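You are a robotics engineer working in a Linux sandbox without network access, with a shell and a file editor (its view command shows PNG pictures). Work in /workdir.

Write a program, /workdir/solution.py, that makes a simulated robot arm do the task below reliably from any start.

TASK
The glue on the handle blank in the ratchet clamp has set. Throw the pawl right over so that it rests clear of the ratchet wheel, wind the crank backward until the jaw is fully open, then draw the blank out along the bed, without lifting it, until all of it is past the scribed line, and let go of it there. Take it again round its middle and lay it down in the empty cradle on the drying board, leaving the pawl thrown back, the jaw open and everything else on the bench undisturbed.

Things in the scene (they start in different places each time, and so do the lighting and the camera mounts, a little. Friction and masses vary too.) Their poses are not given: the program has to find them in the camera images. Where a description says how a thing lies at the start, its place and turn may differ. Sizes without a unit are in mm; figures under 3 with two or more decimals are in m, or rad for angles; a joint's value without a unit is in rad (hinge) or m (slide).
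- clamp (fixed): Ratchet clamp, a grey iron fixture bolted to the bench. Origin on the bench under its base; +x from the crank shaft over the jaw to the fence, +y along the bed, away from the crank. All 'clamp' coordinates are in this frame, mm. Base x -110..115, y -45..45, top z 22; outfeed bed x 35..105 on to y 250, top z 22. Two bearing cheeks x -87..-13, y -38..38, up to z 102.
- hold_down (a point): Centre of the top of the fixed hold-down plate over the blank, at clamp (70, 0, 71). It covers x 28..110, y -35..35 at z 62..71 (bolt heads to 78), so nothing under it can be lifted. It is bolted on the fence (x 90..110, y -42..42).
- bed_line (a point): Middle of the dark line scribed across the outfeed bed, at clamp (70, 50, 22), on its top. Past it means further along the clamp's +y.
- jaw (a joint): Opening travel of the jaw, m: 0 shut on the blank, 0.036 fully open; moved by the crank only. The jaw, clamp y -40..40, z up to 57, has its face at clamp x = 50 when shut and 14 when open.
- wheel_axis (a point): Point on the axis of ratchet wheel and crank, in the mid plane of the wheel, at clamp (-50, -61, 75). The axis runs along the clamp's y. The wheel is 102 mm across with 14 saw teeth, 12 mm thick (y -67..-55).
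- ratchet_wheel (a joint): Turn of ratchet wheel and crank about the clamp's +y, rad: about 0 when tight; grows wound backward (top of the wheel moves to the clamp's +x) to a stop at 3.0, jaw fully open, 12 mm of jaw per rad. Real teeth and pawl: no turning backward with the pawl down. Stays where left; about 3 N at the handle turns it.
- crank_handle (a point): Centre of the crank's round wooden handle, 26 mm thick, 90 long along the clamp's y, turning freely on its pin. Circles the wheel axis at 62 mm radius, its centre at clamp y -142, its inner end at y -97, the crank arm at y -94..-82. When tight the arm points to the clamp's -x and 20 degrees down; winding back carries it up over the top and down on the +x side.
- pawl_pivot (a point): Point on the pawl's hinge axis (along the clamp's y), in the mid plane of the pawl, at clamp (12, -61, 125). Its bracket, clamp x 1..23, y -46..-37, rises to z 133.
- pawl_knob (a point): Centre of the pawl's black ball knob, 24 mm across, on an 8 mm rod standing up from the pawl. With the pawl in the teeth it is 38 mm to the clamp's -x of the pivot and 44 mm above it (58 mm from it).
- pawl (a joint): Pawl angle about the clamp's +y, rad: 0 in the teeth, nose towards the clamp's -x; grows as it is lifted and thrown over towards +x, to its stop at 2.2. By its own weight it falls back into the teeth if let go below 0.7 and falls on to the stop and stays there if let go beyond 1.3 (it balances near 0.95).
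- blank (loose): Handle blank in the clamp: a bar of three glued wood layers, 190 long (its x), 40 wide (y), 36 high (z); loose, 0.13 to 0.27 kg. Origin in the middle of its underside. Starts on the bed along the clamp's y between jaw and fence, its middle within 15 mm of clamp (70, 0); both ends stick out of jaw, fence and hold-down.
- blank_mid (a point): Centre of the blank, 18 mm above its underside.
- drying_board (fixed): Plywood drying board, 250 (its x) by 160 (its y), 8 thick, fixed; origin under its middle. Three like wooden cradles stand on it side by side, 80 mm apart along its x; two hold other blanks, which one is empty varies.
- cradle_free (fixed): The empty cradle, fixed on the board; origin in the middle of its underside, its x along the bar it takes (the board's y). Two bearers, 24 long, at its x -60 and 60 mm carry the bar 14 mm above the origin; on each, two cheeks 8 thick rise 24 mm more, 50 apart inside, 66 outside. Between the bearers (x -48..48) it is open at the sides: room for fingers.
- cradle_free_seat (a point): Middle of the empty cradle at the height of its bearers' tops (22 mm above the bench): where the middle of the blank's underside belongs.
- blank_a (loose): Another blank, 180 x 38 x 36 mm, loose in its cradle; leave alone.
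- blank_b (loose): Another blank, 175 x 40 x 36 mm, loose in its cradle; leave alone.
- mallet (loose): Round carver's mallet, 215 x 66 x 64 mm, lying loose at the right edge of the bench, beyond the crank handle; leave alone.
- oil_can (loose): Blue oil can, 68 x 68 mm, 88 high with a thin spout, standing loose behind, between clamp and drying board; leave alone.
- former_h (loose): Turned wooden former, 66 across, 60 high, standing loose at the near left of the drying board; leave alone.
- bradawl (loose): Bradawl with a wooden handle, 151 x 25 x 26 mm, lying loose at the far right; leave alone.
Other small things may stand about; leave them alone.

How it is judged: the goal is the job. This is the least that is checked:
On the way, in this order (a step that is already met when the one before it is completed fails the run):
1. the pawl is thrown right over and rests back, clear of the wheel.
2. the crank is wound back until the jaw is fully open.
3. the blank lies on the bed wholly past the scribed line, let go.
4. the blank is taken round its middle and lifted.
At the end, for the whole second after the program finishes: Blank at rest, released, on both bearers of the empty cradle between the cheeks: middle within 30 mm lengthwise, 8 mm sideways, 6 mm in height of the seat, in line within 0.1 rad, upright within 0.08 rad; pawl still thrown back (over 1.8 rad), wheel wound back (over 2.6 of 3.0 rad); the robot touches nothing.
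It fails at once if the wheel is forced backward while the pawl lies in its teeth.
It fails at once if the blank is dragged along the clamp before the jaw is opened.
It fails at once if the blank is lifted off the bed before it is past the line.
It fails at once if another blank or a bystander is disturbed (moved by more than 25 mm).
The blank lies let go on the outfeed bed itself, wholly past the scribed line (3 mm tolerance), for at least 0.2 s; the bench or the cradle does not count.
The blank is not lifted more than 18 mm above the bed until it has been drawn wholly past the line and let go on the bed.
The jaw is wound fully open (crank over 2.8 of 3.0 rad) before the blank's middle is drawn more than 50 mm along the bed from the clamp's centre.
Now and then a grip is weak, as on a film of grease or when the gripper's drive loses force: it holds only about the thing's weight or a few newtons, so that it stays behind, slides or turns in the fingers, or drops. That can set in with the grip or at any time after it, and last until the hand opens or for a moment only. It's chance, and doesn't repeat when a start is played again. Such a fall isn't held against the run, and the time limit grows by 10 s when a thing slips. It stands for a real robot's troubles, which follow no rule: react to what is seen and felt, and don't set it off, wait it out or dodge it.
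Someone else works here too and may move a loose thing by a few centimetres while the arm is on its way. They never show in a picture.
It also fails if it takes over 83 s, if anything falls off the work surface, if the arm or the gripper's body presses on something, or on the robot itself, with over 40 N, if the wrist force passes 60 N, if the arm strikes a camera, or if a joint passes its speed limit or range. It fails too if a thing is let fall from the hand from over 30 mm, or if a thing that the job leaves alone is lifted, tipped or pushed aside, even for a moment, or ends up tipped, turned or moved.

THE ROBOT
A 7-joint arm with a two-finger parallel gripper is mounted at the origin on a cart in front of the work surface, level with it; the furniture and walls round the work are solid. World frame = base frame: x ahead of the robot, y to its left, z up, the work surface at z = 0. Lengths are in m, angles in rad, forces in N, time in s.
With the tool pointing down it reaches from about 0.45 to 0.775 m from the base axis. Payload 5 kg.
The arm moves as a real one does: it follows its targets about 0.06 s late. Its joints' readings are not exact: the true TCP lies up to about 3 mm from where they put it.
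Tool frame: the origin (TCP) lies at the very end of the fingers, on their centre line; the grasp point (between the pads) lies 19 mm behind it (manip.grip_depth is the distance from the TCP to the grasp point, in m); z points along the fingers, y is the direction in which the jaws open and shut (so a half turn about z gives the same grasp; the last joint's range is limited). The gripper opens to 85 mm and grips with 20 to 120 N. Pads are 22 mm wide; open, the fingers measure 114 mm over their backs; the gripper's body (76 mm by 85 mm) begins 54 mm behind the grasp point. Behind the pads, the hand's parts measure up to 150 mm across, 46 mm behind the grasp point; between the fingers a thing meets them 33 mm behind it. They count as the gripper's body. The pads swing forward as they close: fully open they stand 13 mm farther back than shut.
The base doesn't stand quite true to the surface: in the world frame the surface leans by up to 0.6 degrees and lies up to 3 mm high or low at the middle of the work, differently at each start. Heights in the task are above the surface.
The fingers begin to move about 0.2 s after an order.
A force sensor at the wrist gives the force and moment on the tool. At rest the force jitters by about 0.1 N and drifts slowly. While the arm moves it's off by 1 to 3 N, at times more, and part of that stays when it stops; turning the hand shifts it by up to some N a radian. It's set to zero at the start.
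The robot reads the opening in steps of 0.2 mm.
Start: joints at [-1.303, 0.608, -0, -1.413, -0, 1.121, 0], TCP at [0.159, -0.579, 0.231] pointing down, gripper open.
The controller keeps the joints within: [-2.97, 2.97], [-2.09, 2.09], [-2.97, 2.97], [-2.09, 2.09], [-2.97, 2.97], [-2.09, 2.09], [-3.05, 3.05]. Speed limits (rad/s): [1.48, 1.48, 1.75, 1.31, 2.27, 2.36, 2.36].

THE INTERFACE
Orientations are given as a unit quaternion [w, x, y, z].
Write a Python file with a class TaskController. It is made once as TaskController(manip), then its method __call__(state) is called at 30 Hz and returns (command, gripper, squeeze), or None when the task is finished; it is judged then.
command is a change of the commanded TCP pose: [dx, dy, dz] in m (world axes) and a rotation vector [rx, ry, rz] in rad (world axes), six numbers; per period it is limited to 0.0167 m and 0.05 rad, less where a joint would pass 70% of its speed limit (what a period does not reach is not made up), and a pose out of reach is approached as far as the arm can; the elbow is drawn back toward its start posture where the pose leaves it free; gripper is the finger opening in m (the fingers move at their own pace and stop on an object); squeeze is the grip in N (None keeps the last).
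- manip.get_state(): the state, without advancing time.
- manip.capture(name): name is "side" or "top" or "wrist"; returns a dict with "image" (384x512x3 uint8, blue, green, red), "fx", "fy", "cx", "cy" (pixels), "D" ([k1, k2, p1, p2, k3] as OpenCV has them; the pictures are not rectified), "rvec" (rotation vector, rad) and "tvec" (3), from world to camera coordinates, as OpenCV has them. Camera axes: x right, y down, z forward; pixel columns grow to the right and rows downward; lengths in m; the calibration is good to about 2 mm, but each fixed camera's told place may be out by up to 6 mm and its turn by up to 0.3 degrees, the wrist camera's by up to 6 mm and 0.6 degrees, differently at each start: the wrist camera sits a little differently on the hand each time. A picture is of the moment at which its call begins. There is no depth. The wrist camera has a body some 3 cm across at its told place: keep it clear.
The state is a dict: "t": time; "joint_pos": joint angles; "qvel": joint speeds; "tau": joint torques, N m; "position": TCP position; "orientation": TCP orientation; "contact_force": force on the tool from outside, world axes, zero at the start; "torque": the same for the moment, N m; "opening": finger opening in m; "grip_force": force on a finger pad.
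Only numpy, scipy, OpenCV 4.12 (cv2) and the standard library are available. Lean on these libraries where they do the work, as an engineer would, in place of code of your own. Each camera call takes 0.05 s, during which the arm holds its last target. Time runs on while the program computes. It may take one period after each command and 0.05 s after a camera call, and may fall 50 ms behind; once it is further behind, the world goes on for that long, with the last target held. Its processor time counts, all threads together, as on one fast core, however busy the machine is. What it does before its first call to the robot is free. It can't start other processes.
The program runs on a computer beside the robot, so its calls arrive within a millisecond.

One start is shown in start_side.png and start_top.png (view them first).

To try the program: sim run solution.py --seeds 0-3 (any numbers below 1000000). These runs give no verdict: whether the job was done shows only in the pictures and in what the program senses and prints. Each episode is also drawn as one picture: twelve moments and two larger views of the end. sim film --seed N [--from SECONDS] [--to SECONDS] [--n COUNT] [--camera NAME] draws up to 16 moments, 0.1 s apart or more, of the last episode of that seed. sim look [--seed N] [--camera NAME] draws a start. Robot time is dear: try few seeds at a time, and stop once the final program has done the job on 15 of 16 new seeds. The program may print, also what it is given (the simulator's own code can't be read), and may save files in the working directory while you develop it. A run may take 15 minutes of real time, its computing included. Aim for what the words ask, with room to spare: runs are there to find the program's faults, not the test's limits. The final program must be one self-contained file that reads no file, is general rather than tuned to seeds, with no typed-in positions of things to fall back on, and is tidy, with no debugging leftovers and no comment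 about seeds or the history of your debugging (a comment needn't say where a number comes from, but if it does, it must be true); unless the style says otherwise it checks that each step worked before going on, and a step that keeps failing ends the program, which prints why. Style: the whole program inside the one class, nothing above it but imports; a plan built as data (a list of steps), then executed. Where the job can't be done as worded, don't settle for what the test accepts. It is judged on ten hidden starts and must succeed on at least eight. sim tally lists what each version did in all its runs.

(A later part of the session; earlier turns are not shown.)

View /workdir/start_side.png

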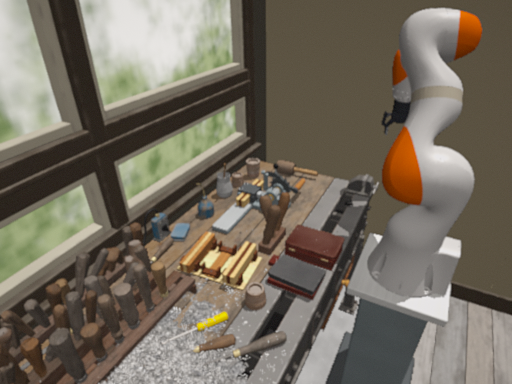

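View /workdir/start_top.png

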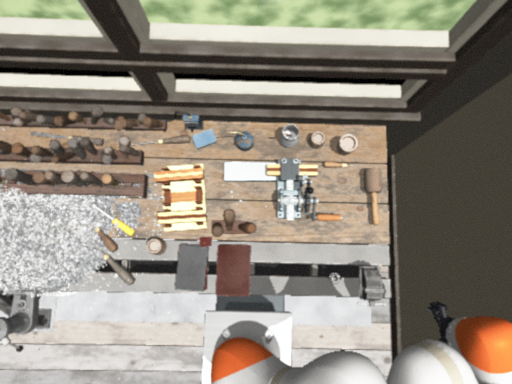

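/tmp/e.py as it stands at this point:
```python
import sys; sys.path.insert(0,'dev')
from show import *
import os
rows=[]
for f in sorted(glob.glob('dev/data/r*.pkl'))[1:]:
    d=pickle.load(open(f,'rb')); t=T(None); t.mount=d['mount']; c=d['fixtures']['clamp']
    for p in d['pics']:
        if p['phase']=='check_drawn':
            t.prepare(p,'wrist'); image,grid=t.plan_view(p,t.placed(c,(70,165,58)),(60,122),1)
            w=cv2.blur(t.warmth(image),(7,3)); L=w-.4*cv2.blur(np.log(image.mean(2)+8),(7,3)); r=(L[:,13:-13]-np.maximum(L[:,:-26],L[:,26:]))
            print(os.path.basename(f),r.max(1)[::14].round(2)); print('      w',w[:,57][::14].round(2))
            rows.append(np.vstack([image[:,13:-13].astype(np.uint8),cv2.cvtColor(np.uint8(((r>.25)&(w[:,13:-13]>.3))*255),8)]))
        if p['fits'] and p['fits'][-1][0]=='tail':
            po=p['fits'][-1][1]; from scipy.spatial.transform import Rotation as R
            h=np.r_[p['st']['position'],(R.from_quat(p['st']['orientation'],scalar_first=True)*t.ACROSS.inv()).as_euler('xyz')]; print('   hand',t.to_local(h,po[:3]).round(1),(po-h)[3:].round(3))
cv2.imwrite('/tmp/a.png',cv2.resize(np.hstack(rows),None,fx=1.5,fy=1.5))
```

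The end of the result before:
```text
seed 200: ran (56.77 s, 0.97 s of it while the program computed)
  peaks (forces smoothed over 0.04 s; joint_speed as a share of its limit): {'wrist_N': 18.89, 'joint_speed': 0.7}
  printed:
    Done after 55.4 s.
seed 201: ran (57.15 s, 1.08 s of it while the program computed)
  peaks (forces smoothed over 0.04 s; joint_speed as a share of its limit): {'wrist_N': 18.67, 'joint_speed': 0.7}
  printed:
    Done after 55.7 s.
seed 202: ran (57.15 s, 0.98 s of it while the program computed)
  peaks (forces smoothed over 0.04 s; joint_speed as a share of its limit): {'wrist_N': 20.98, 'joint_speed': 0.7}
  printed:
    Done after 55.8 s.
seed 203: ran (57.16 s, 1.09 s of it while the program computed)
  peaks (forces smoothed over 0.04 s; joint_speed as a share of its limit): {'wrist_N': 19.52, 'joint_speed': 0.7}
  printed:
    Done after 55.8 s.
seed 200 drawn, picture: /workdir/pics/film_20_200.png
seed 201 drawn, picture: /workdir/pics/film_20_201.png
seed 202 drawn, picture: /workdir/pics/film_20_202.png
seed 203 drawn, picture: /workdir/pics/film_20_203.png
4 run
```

```bash
cd /workdir; cat > dev/ends.py <<'E'
import sys,glob,cv2,numpy as np,subprocess
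rows=[]
for s in sys.argv[1:]:
    f=sorted(glob.glob(f'pics/film_*_{s}.png'))[-1]; im=cv2.imread(f)
    st=cv2.imread(subprocess.check_output(['sim','look','--seed',s,'--camera','top'],text=True).split()[-1])
    st=cv2.resize(st,(600,450)); top=im[675:,600:]
    c=lambda a:cv2.resize(a[125:325,150:480],(660,400),interpolation=cv2.INTER_CUBIC)
    r=np.hstack([c(st),c(top),cv2.resize(im[675:,:600],(533,400))]); cv2.putText(r,s,(5,25),0,.9,(0,255,255),2); rows.append(r)
cv2.imwrite('/tmp/a.png',np.vstack(rows))
E
python3 dev/ends.py 200 201 202 203
```

View /tmp/a.png

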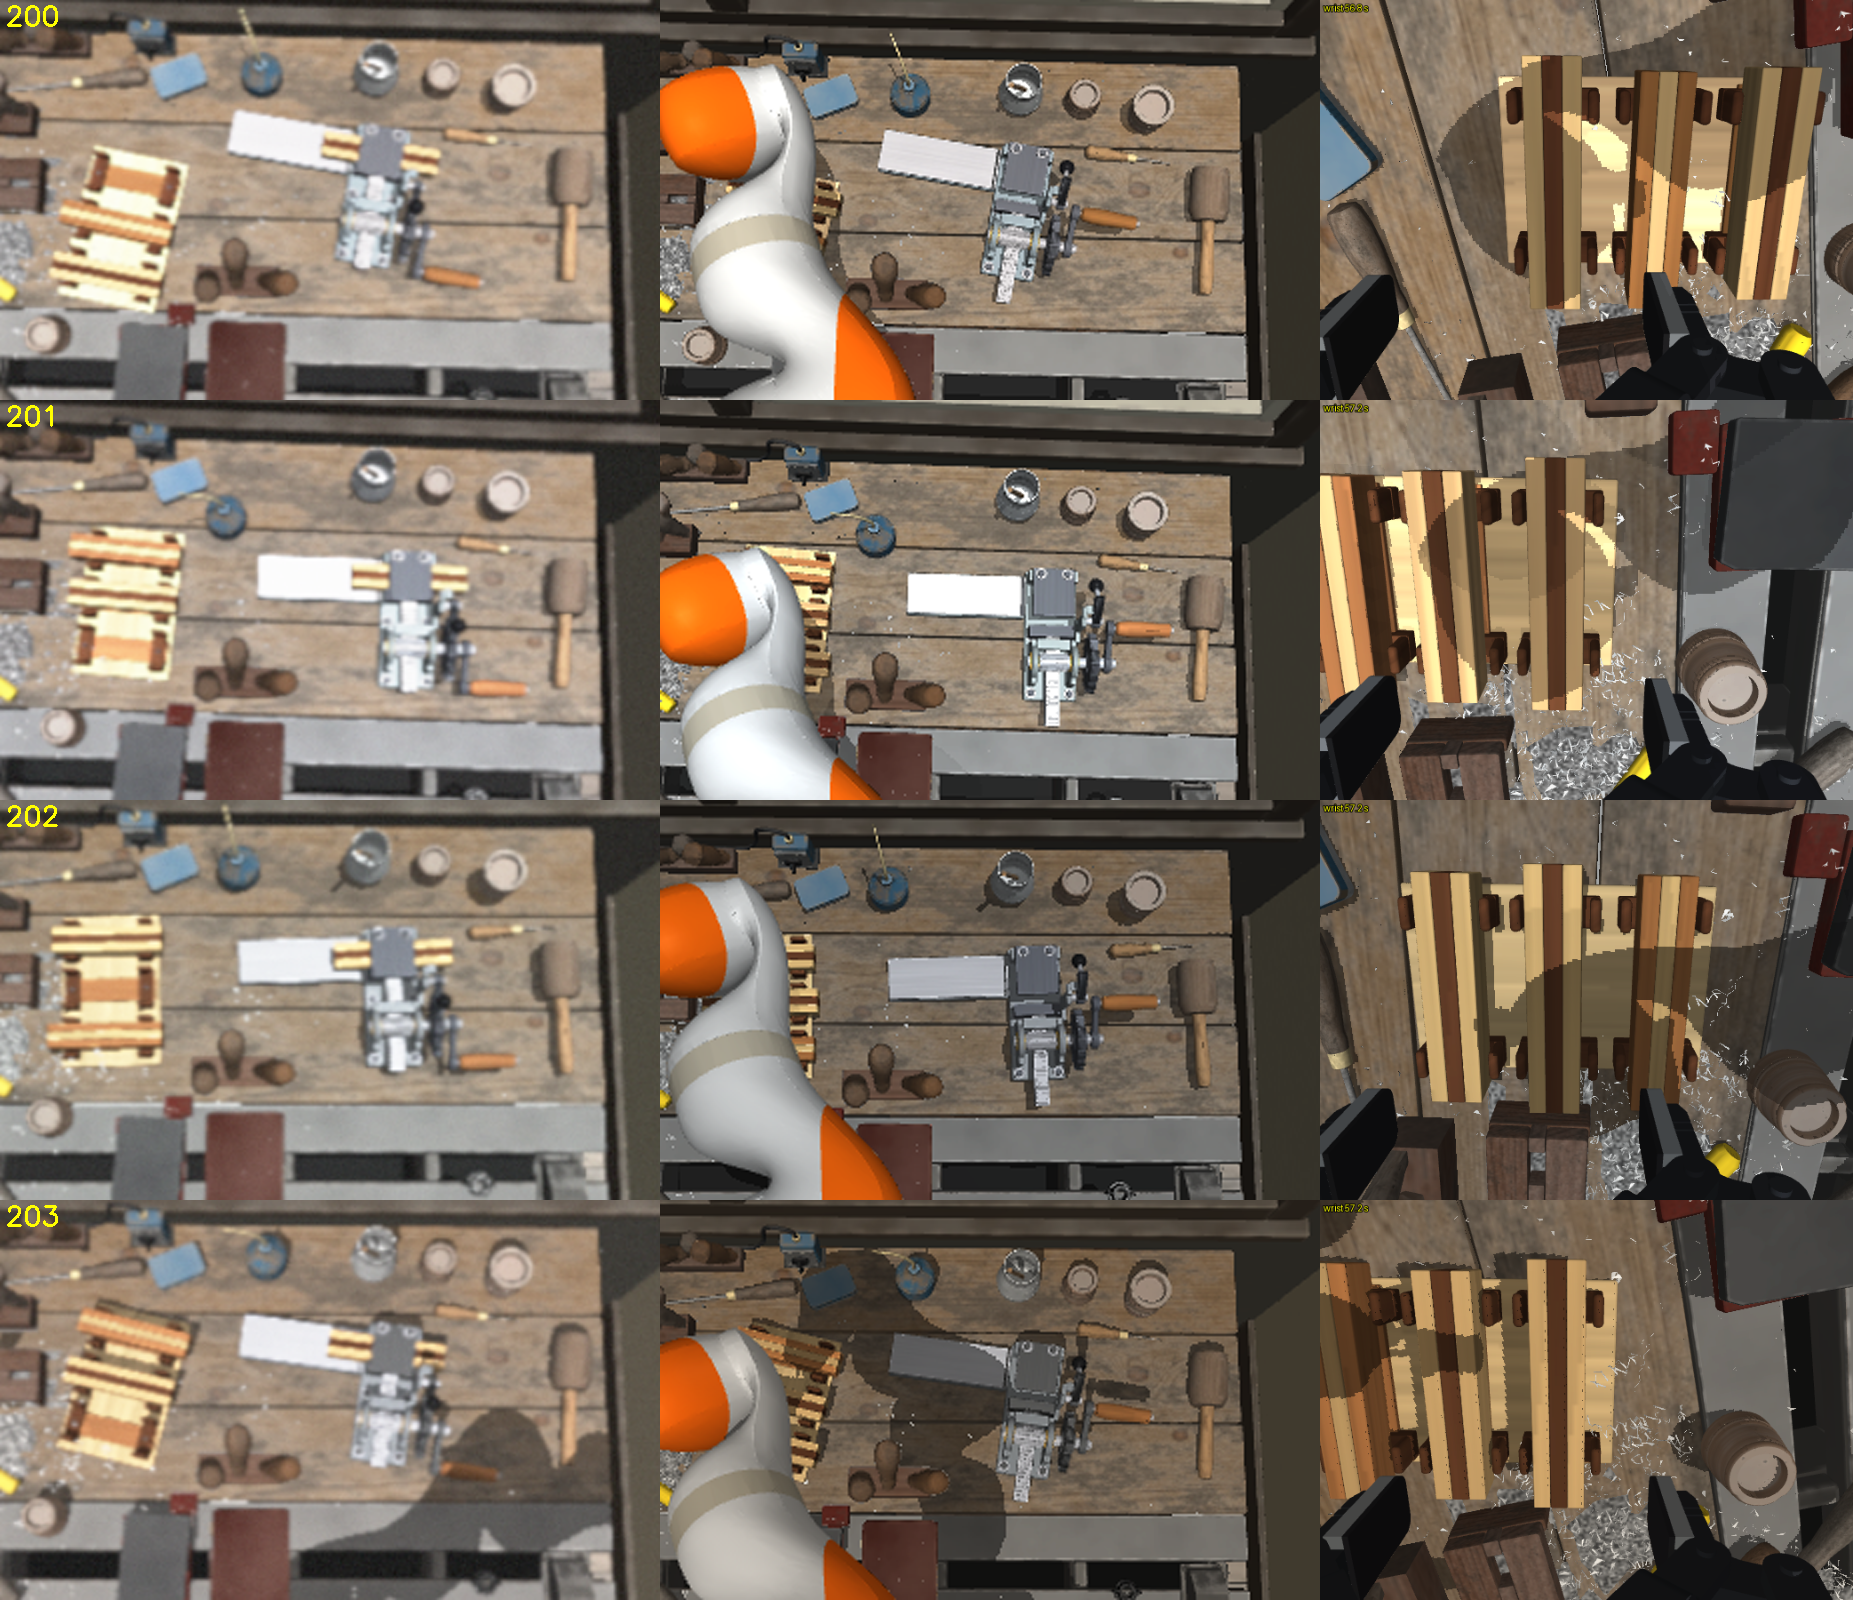

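```bash
cd /workdir; sim run solution.py --seeds 99,34,25,94; python3 dev/ends.py 99 34 25 94
```

View /tmp/a.png

```text
seed 99: ran (57.4 s, 1.07 s of it while the program computed)
  peaks (forces smoothed over 0.04 s; joint_speed as a share of its limit): {'wrist_N': 20.46, 'joint_speed': 0.7}
  printed:
    Done after 56.0 s.
seed 34: ran (62.25 s, 1.18 s of it while the program computed)
  peaks (forces smoothed over 0.04 s; joint_speed as a share of its limit): {'wrist_N': 21.23, 'joint_speed': 0.7}
  printed:
    33.2 s: could not draw the blank half out: the grip on the blank is weak (6 N).
    Done after 60.8 s.
seed 25: ran (57.87 s, 1.27 s of it while the program computed)
  peaks (forces smoothed over 0.04 s; joint_speed as a share of its limit): {'wrist_N': 17.54, 'joint_speed': 0.7}
  printed:
    Done after 56.5 s.
seed 94: ran (57.07 s, 1.17 s of it while the program computed)
  peaks (forces smoothed over 0.04 s; joint_speed as a share of its limit): {'wrist_N': 20.27, 'joint_speed': 0.7}
  printed:
    Done after 55.6 s.
seed 25 drawn, picture: /workdir/pics/film_24_25.png
seed 34 drawn, picture: /workdir/pics/film_24_34.png
seed 94 drawn, picture: /workdir/pics/film_24_94.png
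seed 99 drawn, picture: /workdir/pics/film_24_99.png
4 run
```

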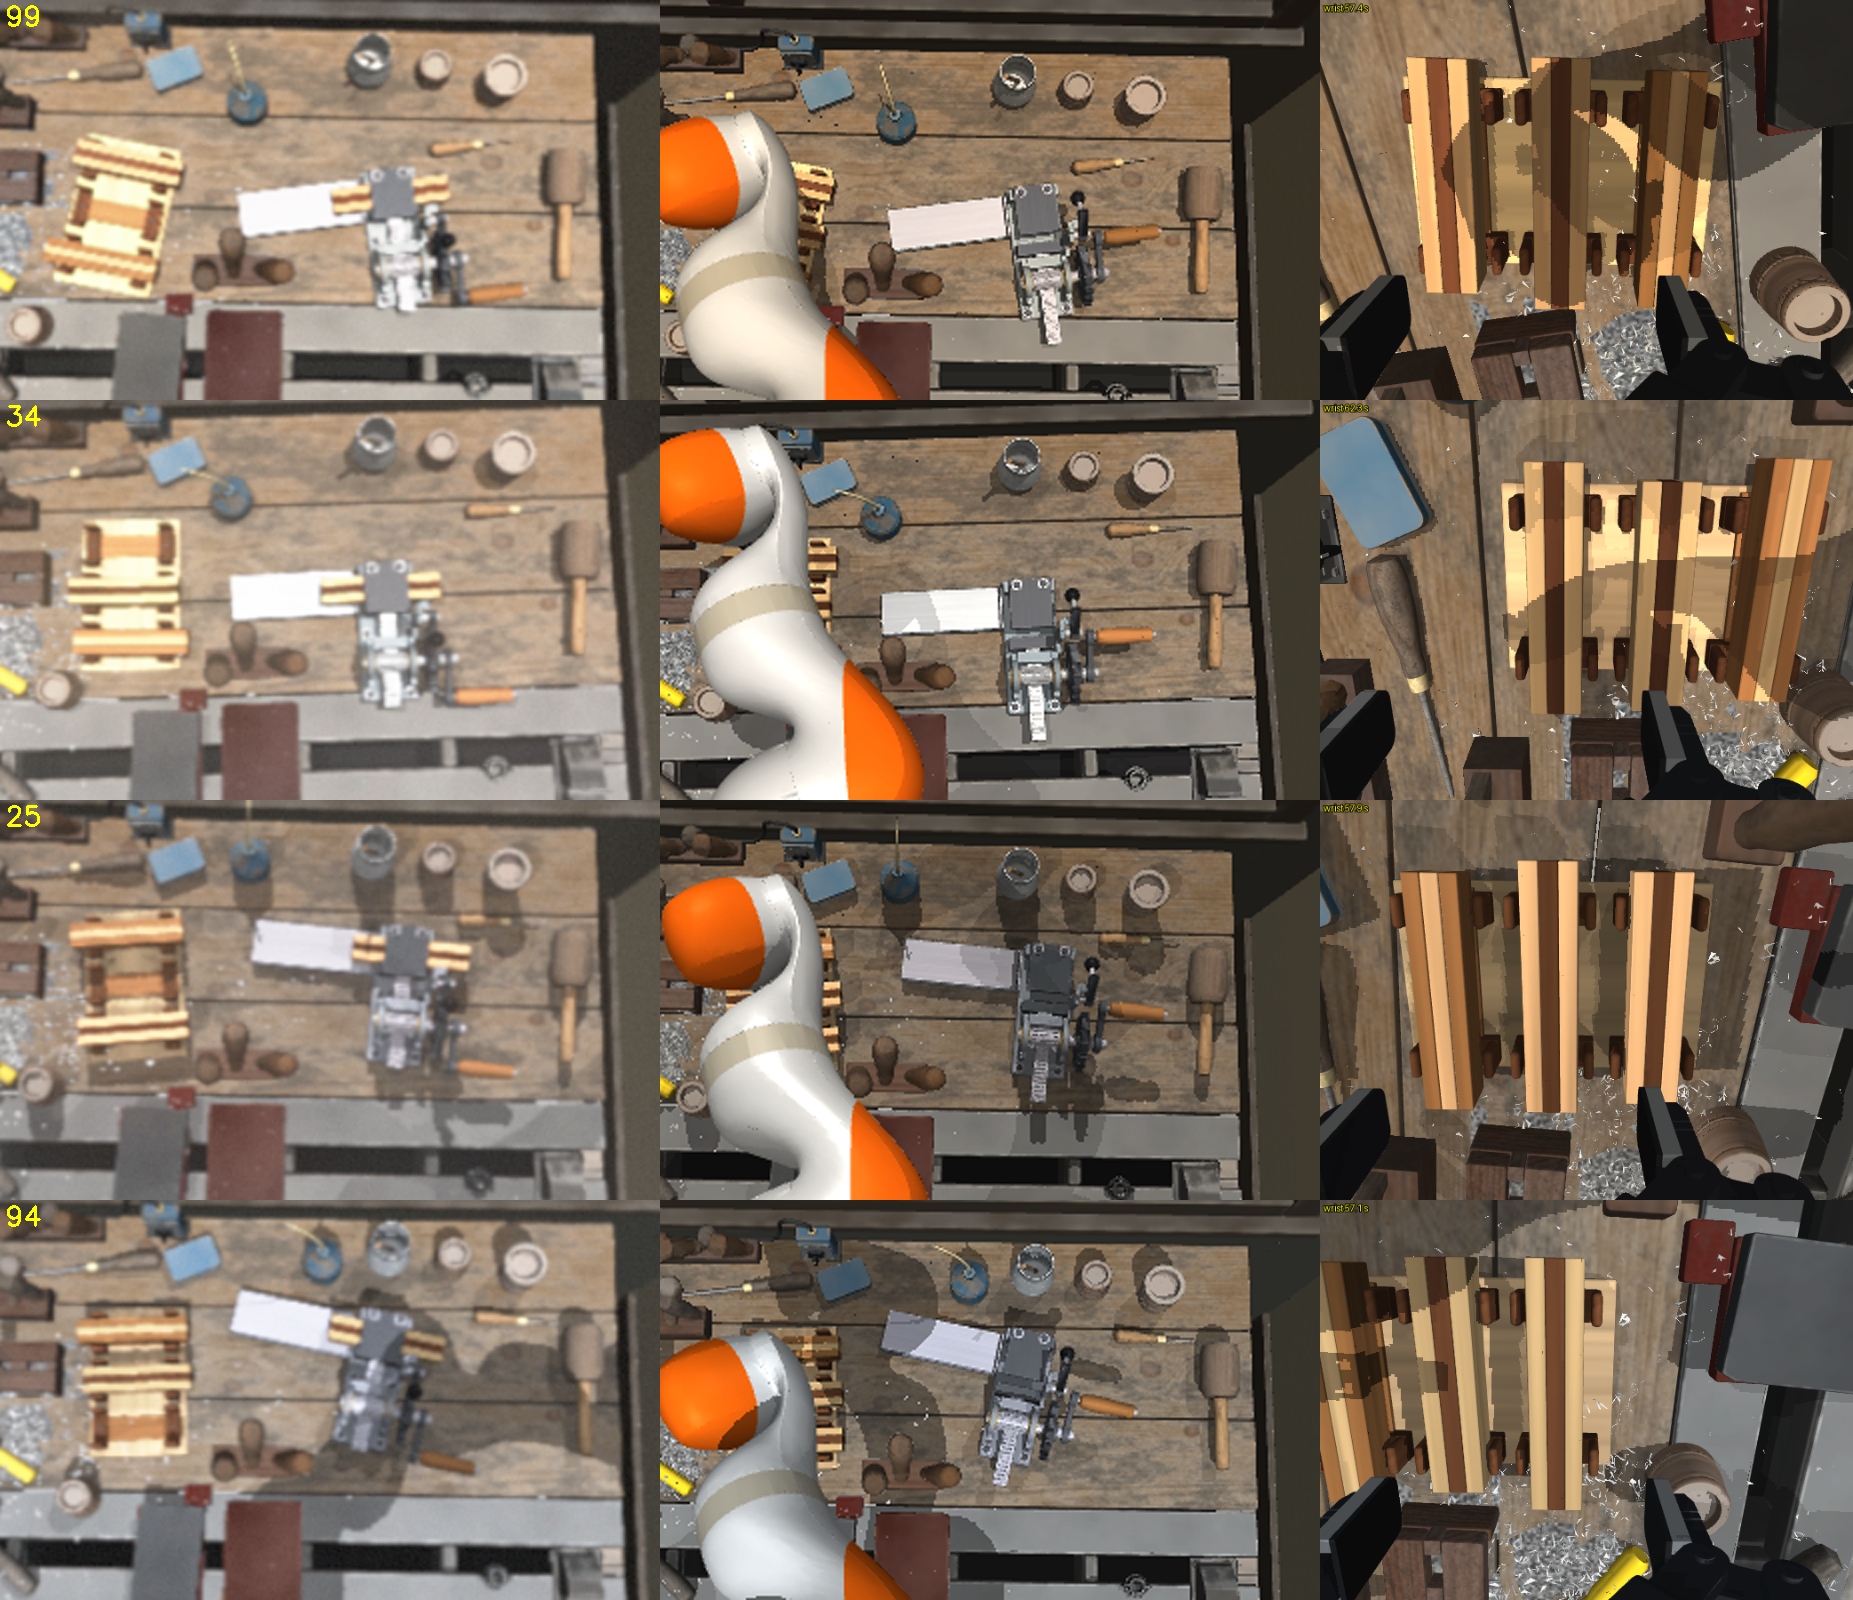

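```bash
cd /workdir; sim run solution.py --seeds 204-207; python3 dev/ends.py 204 205 206 207
```

View /tmp/a.png

```text
seed 204: ran (56.49 s, 1.06 s of it while the program computed)
  peaks (forces smoothed over 0.04 s; joint_speed as a share of its limit): {'wrist_N': 21.06, 'joint_speed': 0.7}
  printed:
    Done after 55.1 s.
seed 205: ran (56.89 s, 1.02 s of it while the program computed)
  peaks (forces smoothed over 0.04 s; joint_speed as a share of its limit): {'wrist_N': 20.94, 'joint_speed': 0.69}
  printed:
    Done after 55.5 s.
seed 206: ran (58.17 s, 1.23 s of it while the program computed)
  peaks (forces smoothed over 0.04 s; joint_speed as a share of its limit): {'wrist_N': 21.14, 'joint_speed': 0.7}
  printed:
    Done after 56.7 s.
seed 207: ran (62.79 s, 0.99 s of it while the program computed)
  peaks (forces smoothed over 0.04 s; joint_speed as a share of its limit): {'wrist_N': 24.78, 'joint_speed': 0.7}
  printed:
    39.6 s: could not draw the blank past the line: the grip on the blank is weak (10 N).
    Done after 61.4 s.
seed 204 drawn, picture: /workdir/pics/film_28_204.png
seed 205 drawn, picture: /workdir/pics/film_28_205.png
seed 206 drawn, picture: /workdir/pics/film_28_206.png
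seed 207 drawn, picture: /workdir/pics/film_28_207.png
4 run
```

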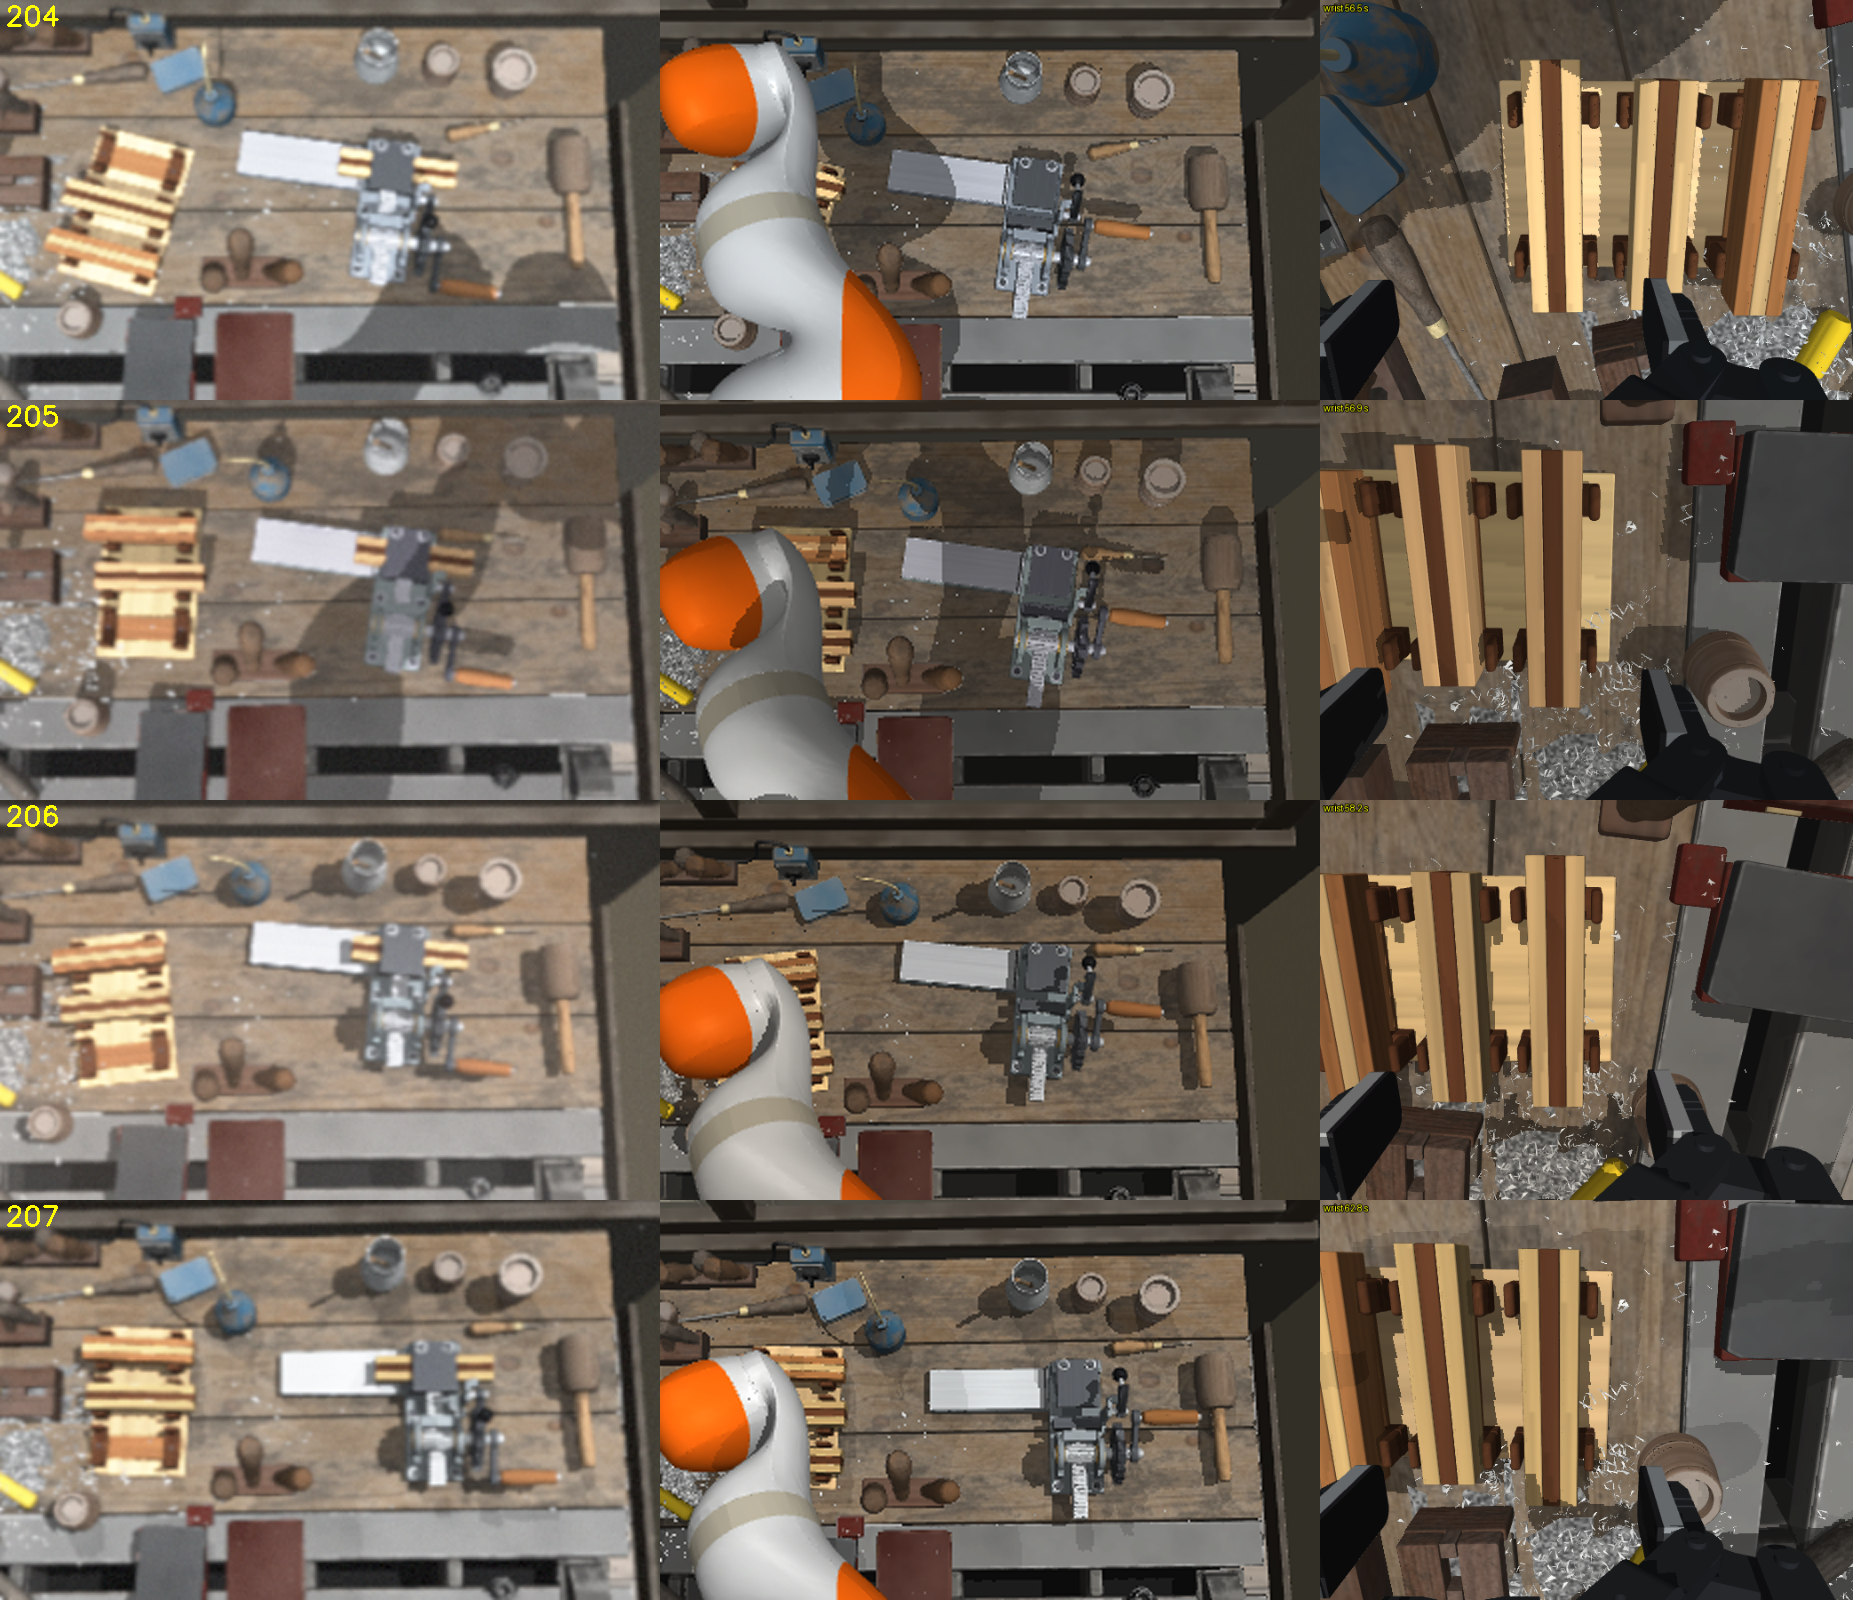

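```bash
cd /workdir; sim run solution.py --seeds 208-211; python3 dev/ends.py 208 209 210 211; sim tally
```

View /tmp/a.png

```text
seed 208: ran (62.13 s, 1.06 s of it while the program computed)
  peaks (forces smoothed over 0.04 s; joint_speed as a share of its limit): {'wrist_N': 19.95, 'joint_speed': 0.7}
  printed:
    33.3 s: could not draw the blank half out: the grip on the blank is weak (15 N).
    Done after 60.7 s.
seed 209: ran (57.68 s, 1.11 s of it while the program computed)
  peaks (forces smoothed over 0.04 s; joint_speed as a share of its limit): {'wrist_N': 19.62, 'joint_speed': 0.7}
  printed:
    Done after 56.3 s.
seed 210: ran (62.51 s, 1.24 s of it while the program computed)
  peaks (forces smoothed over 0.04 s; joint_speed as a share of its limit): {'wrist_N': 21.53, 'joint_speed': 0.7}
  printed:
    39.4 s: could not draw the blank past the line: the grip on the blank is weak (14 N).
    Done after 61.1 s.
seed 211: ran (57.85 s, 1.15 s of it while the program computed)
  peaks (forces smoothed over 0.04 s; joint_speed as a share of its limit): {'wrist_N': 22.02, 'joint_speed': 0.7}
  printed:
    Done after 56.4 s.
seed 208 drawn, picture: /workdir/pics/film_32_208.png
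seed 209 drawn, picture: /workdir/pics/film_32_209.png
seed 210 drawn, picture: /workdir/pics/film_32_210.png
seed 211 drawn, picture: /workdir/pics/film_32_211.png
4 run
version 1, dev/probe0.py: 1 runs, on seeds 0; peak wrist force 0 N, highest fall 0 mm, largest shift of a thing to be left alone 0 mm
version 2, dev/survey.py: 1 runs, on seeds 0; peak wrist force 3 N, highest fall 0 mm, largest shift of a thing to be left alone 0 mm
version 3, dev/logged.py: 1 runs, on seeds 0; peak wrist force 26 N, highest fall 0 mm, largest shift of a thing to be left alone 0 mm
version 4, dev/logged.py: 1 runs, on seeds 1; peak wrist force 23 N, highest fall 0 mm, largest shift of a thing to be left alone 0 mm
version 5, dev/logged.py: 3 runs, on seeds 2-4; peak wrist force 23 N, highest fall 0 mm, largest shift of a thing to be left alone 0 mm
version 6, dev/logged.py: 4 runs, on seeds 3,5-7; peak wrist force 22 N, highest fall 0 mm, largest shift of a thing to be left alone 0 mm
version 7, dev/injected.py: 1 runs, on seeds 8; peak wrist force 93 N, highest fall 132 mm, largest shift of a thing to be left alone 9 mm
version 8, dev/injected.py: 1 runs, on seeds 9; peak wrist force 19 N, highest fall 130 mm, largest shift of a thing to be left alone 2 mm
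version 9, dev/injected.py: 1 runs, on seeds 8; peak wrist force 19 N, highest fall 132 mm, largest shift of a thing to be left alone 6 mm
version 10, dev/injected.py: 1 runs, on seeds 9; peak wrist force 19 N, highest fall 144 mm, largest shift of a thing to be left alone 0 mm
version 11, dev/injected.py: 1 runs, on seeds 10; peak wrist force 18 N, highest fall 0 mm, largest shift of a thing to be left alone 0 mm
version 12, solution.py as it stands: 16 runs, on seeds 25,34,94,99,200-211; peak wrist force 25 N, highest fall 0 mm, largest shift of a thing to be left alone 0 mm
```

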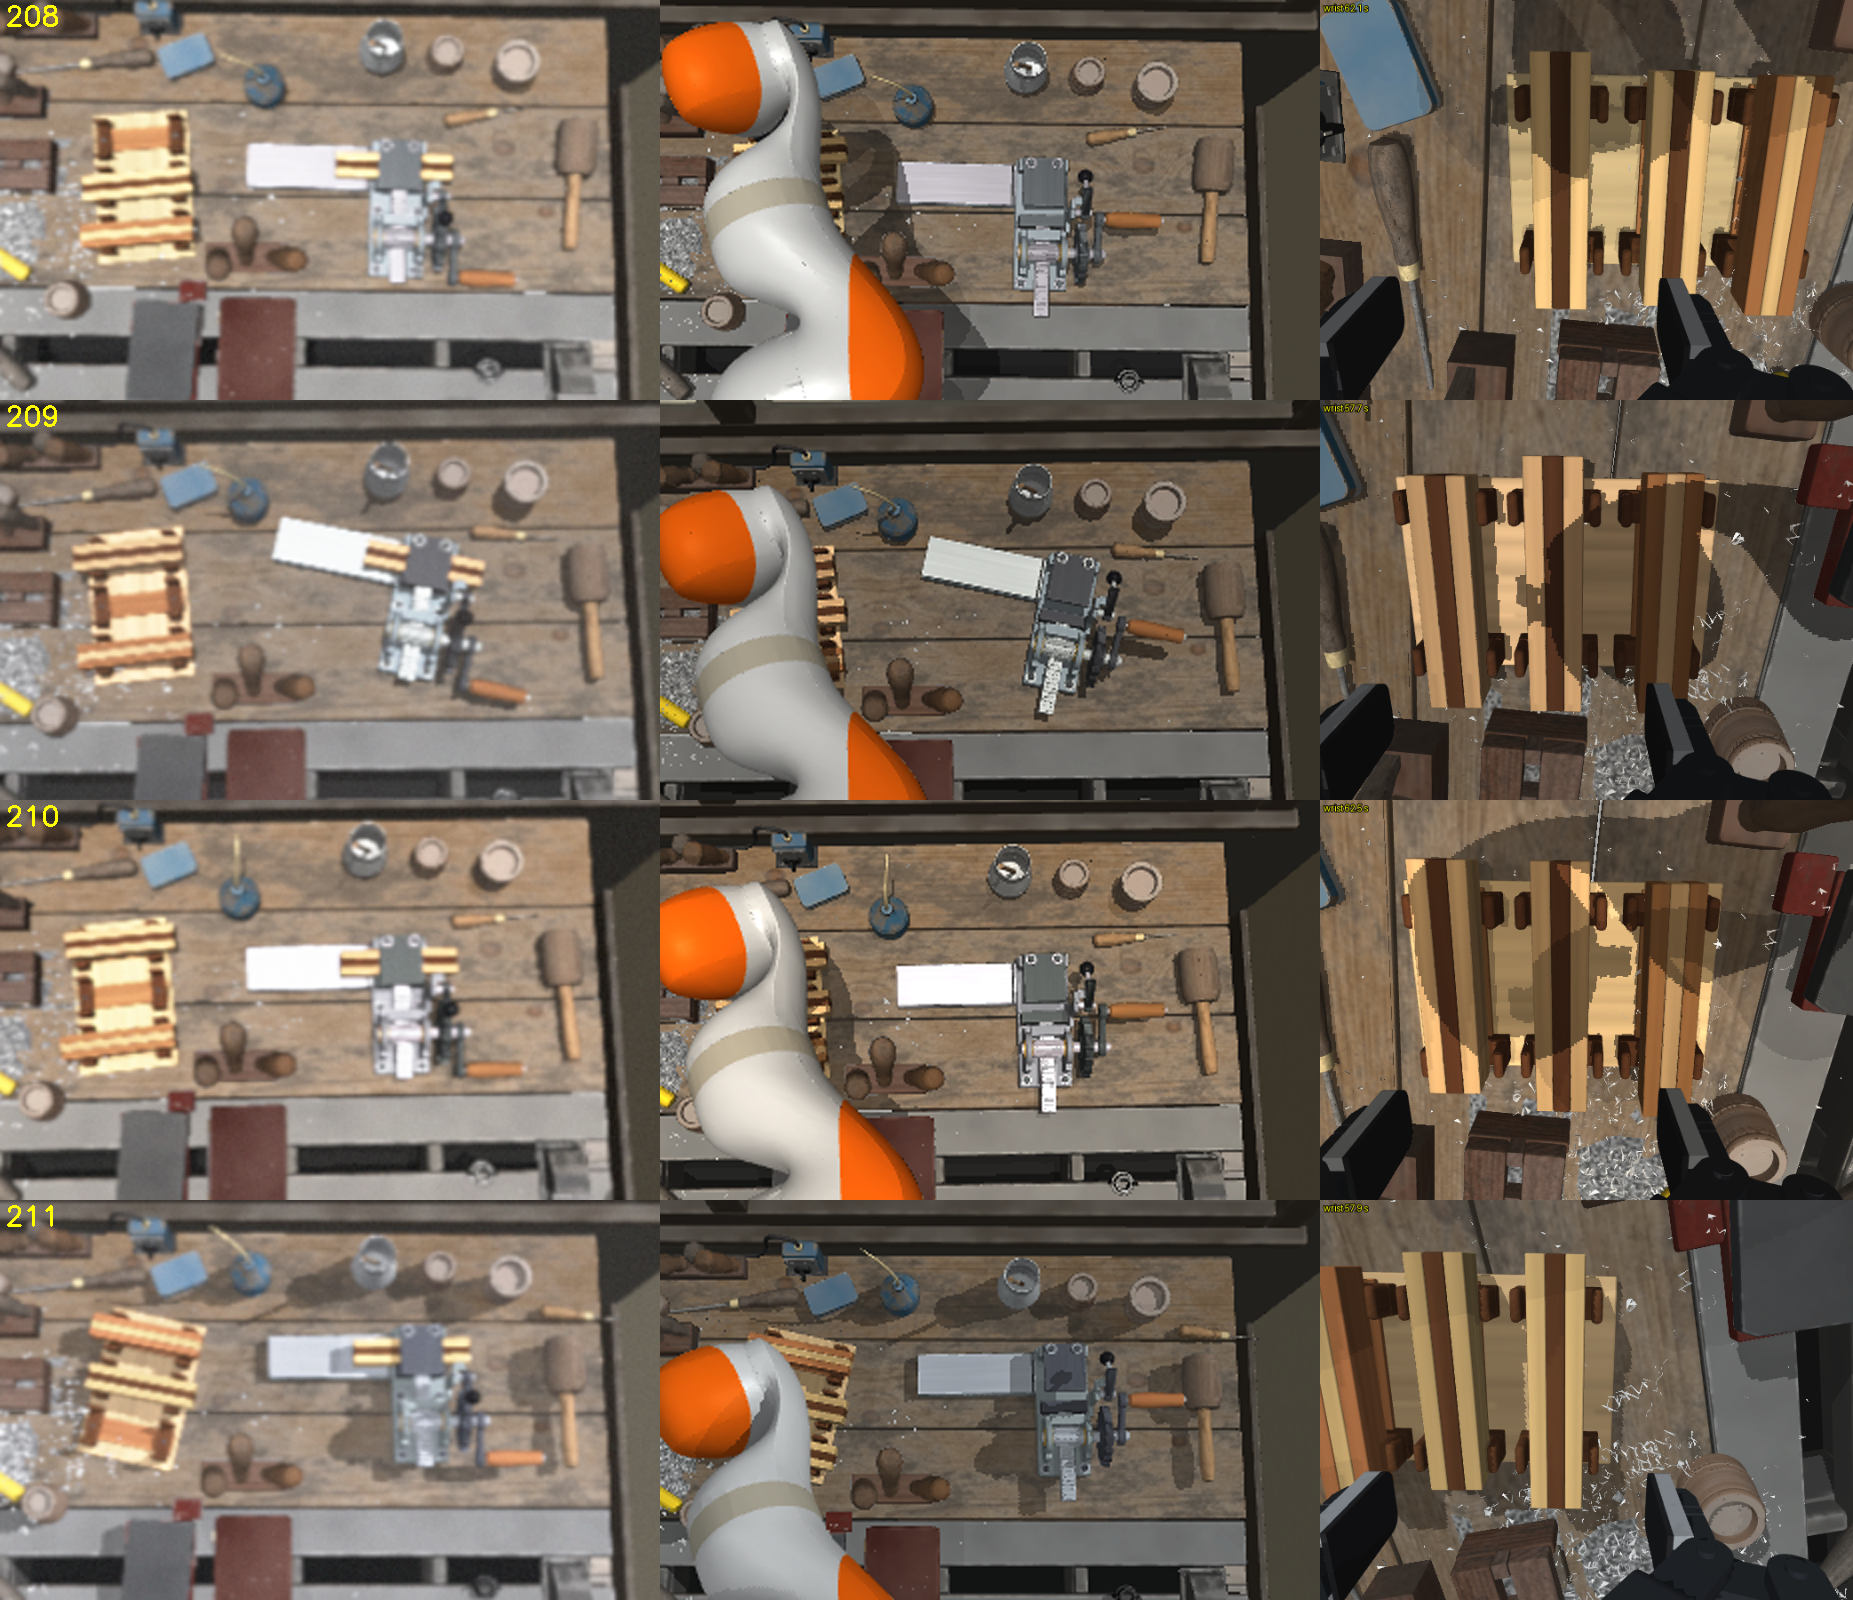

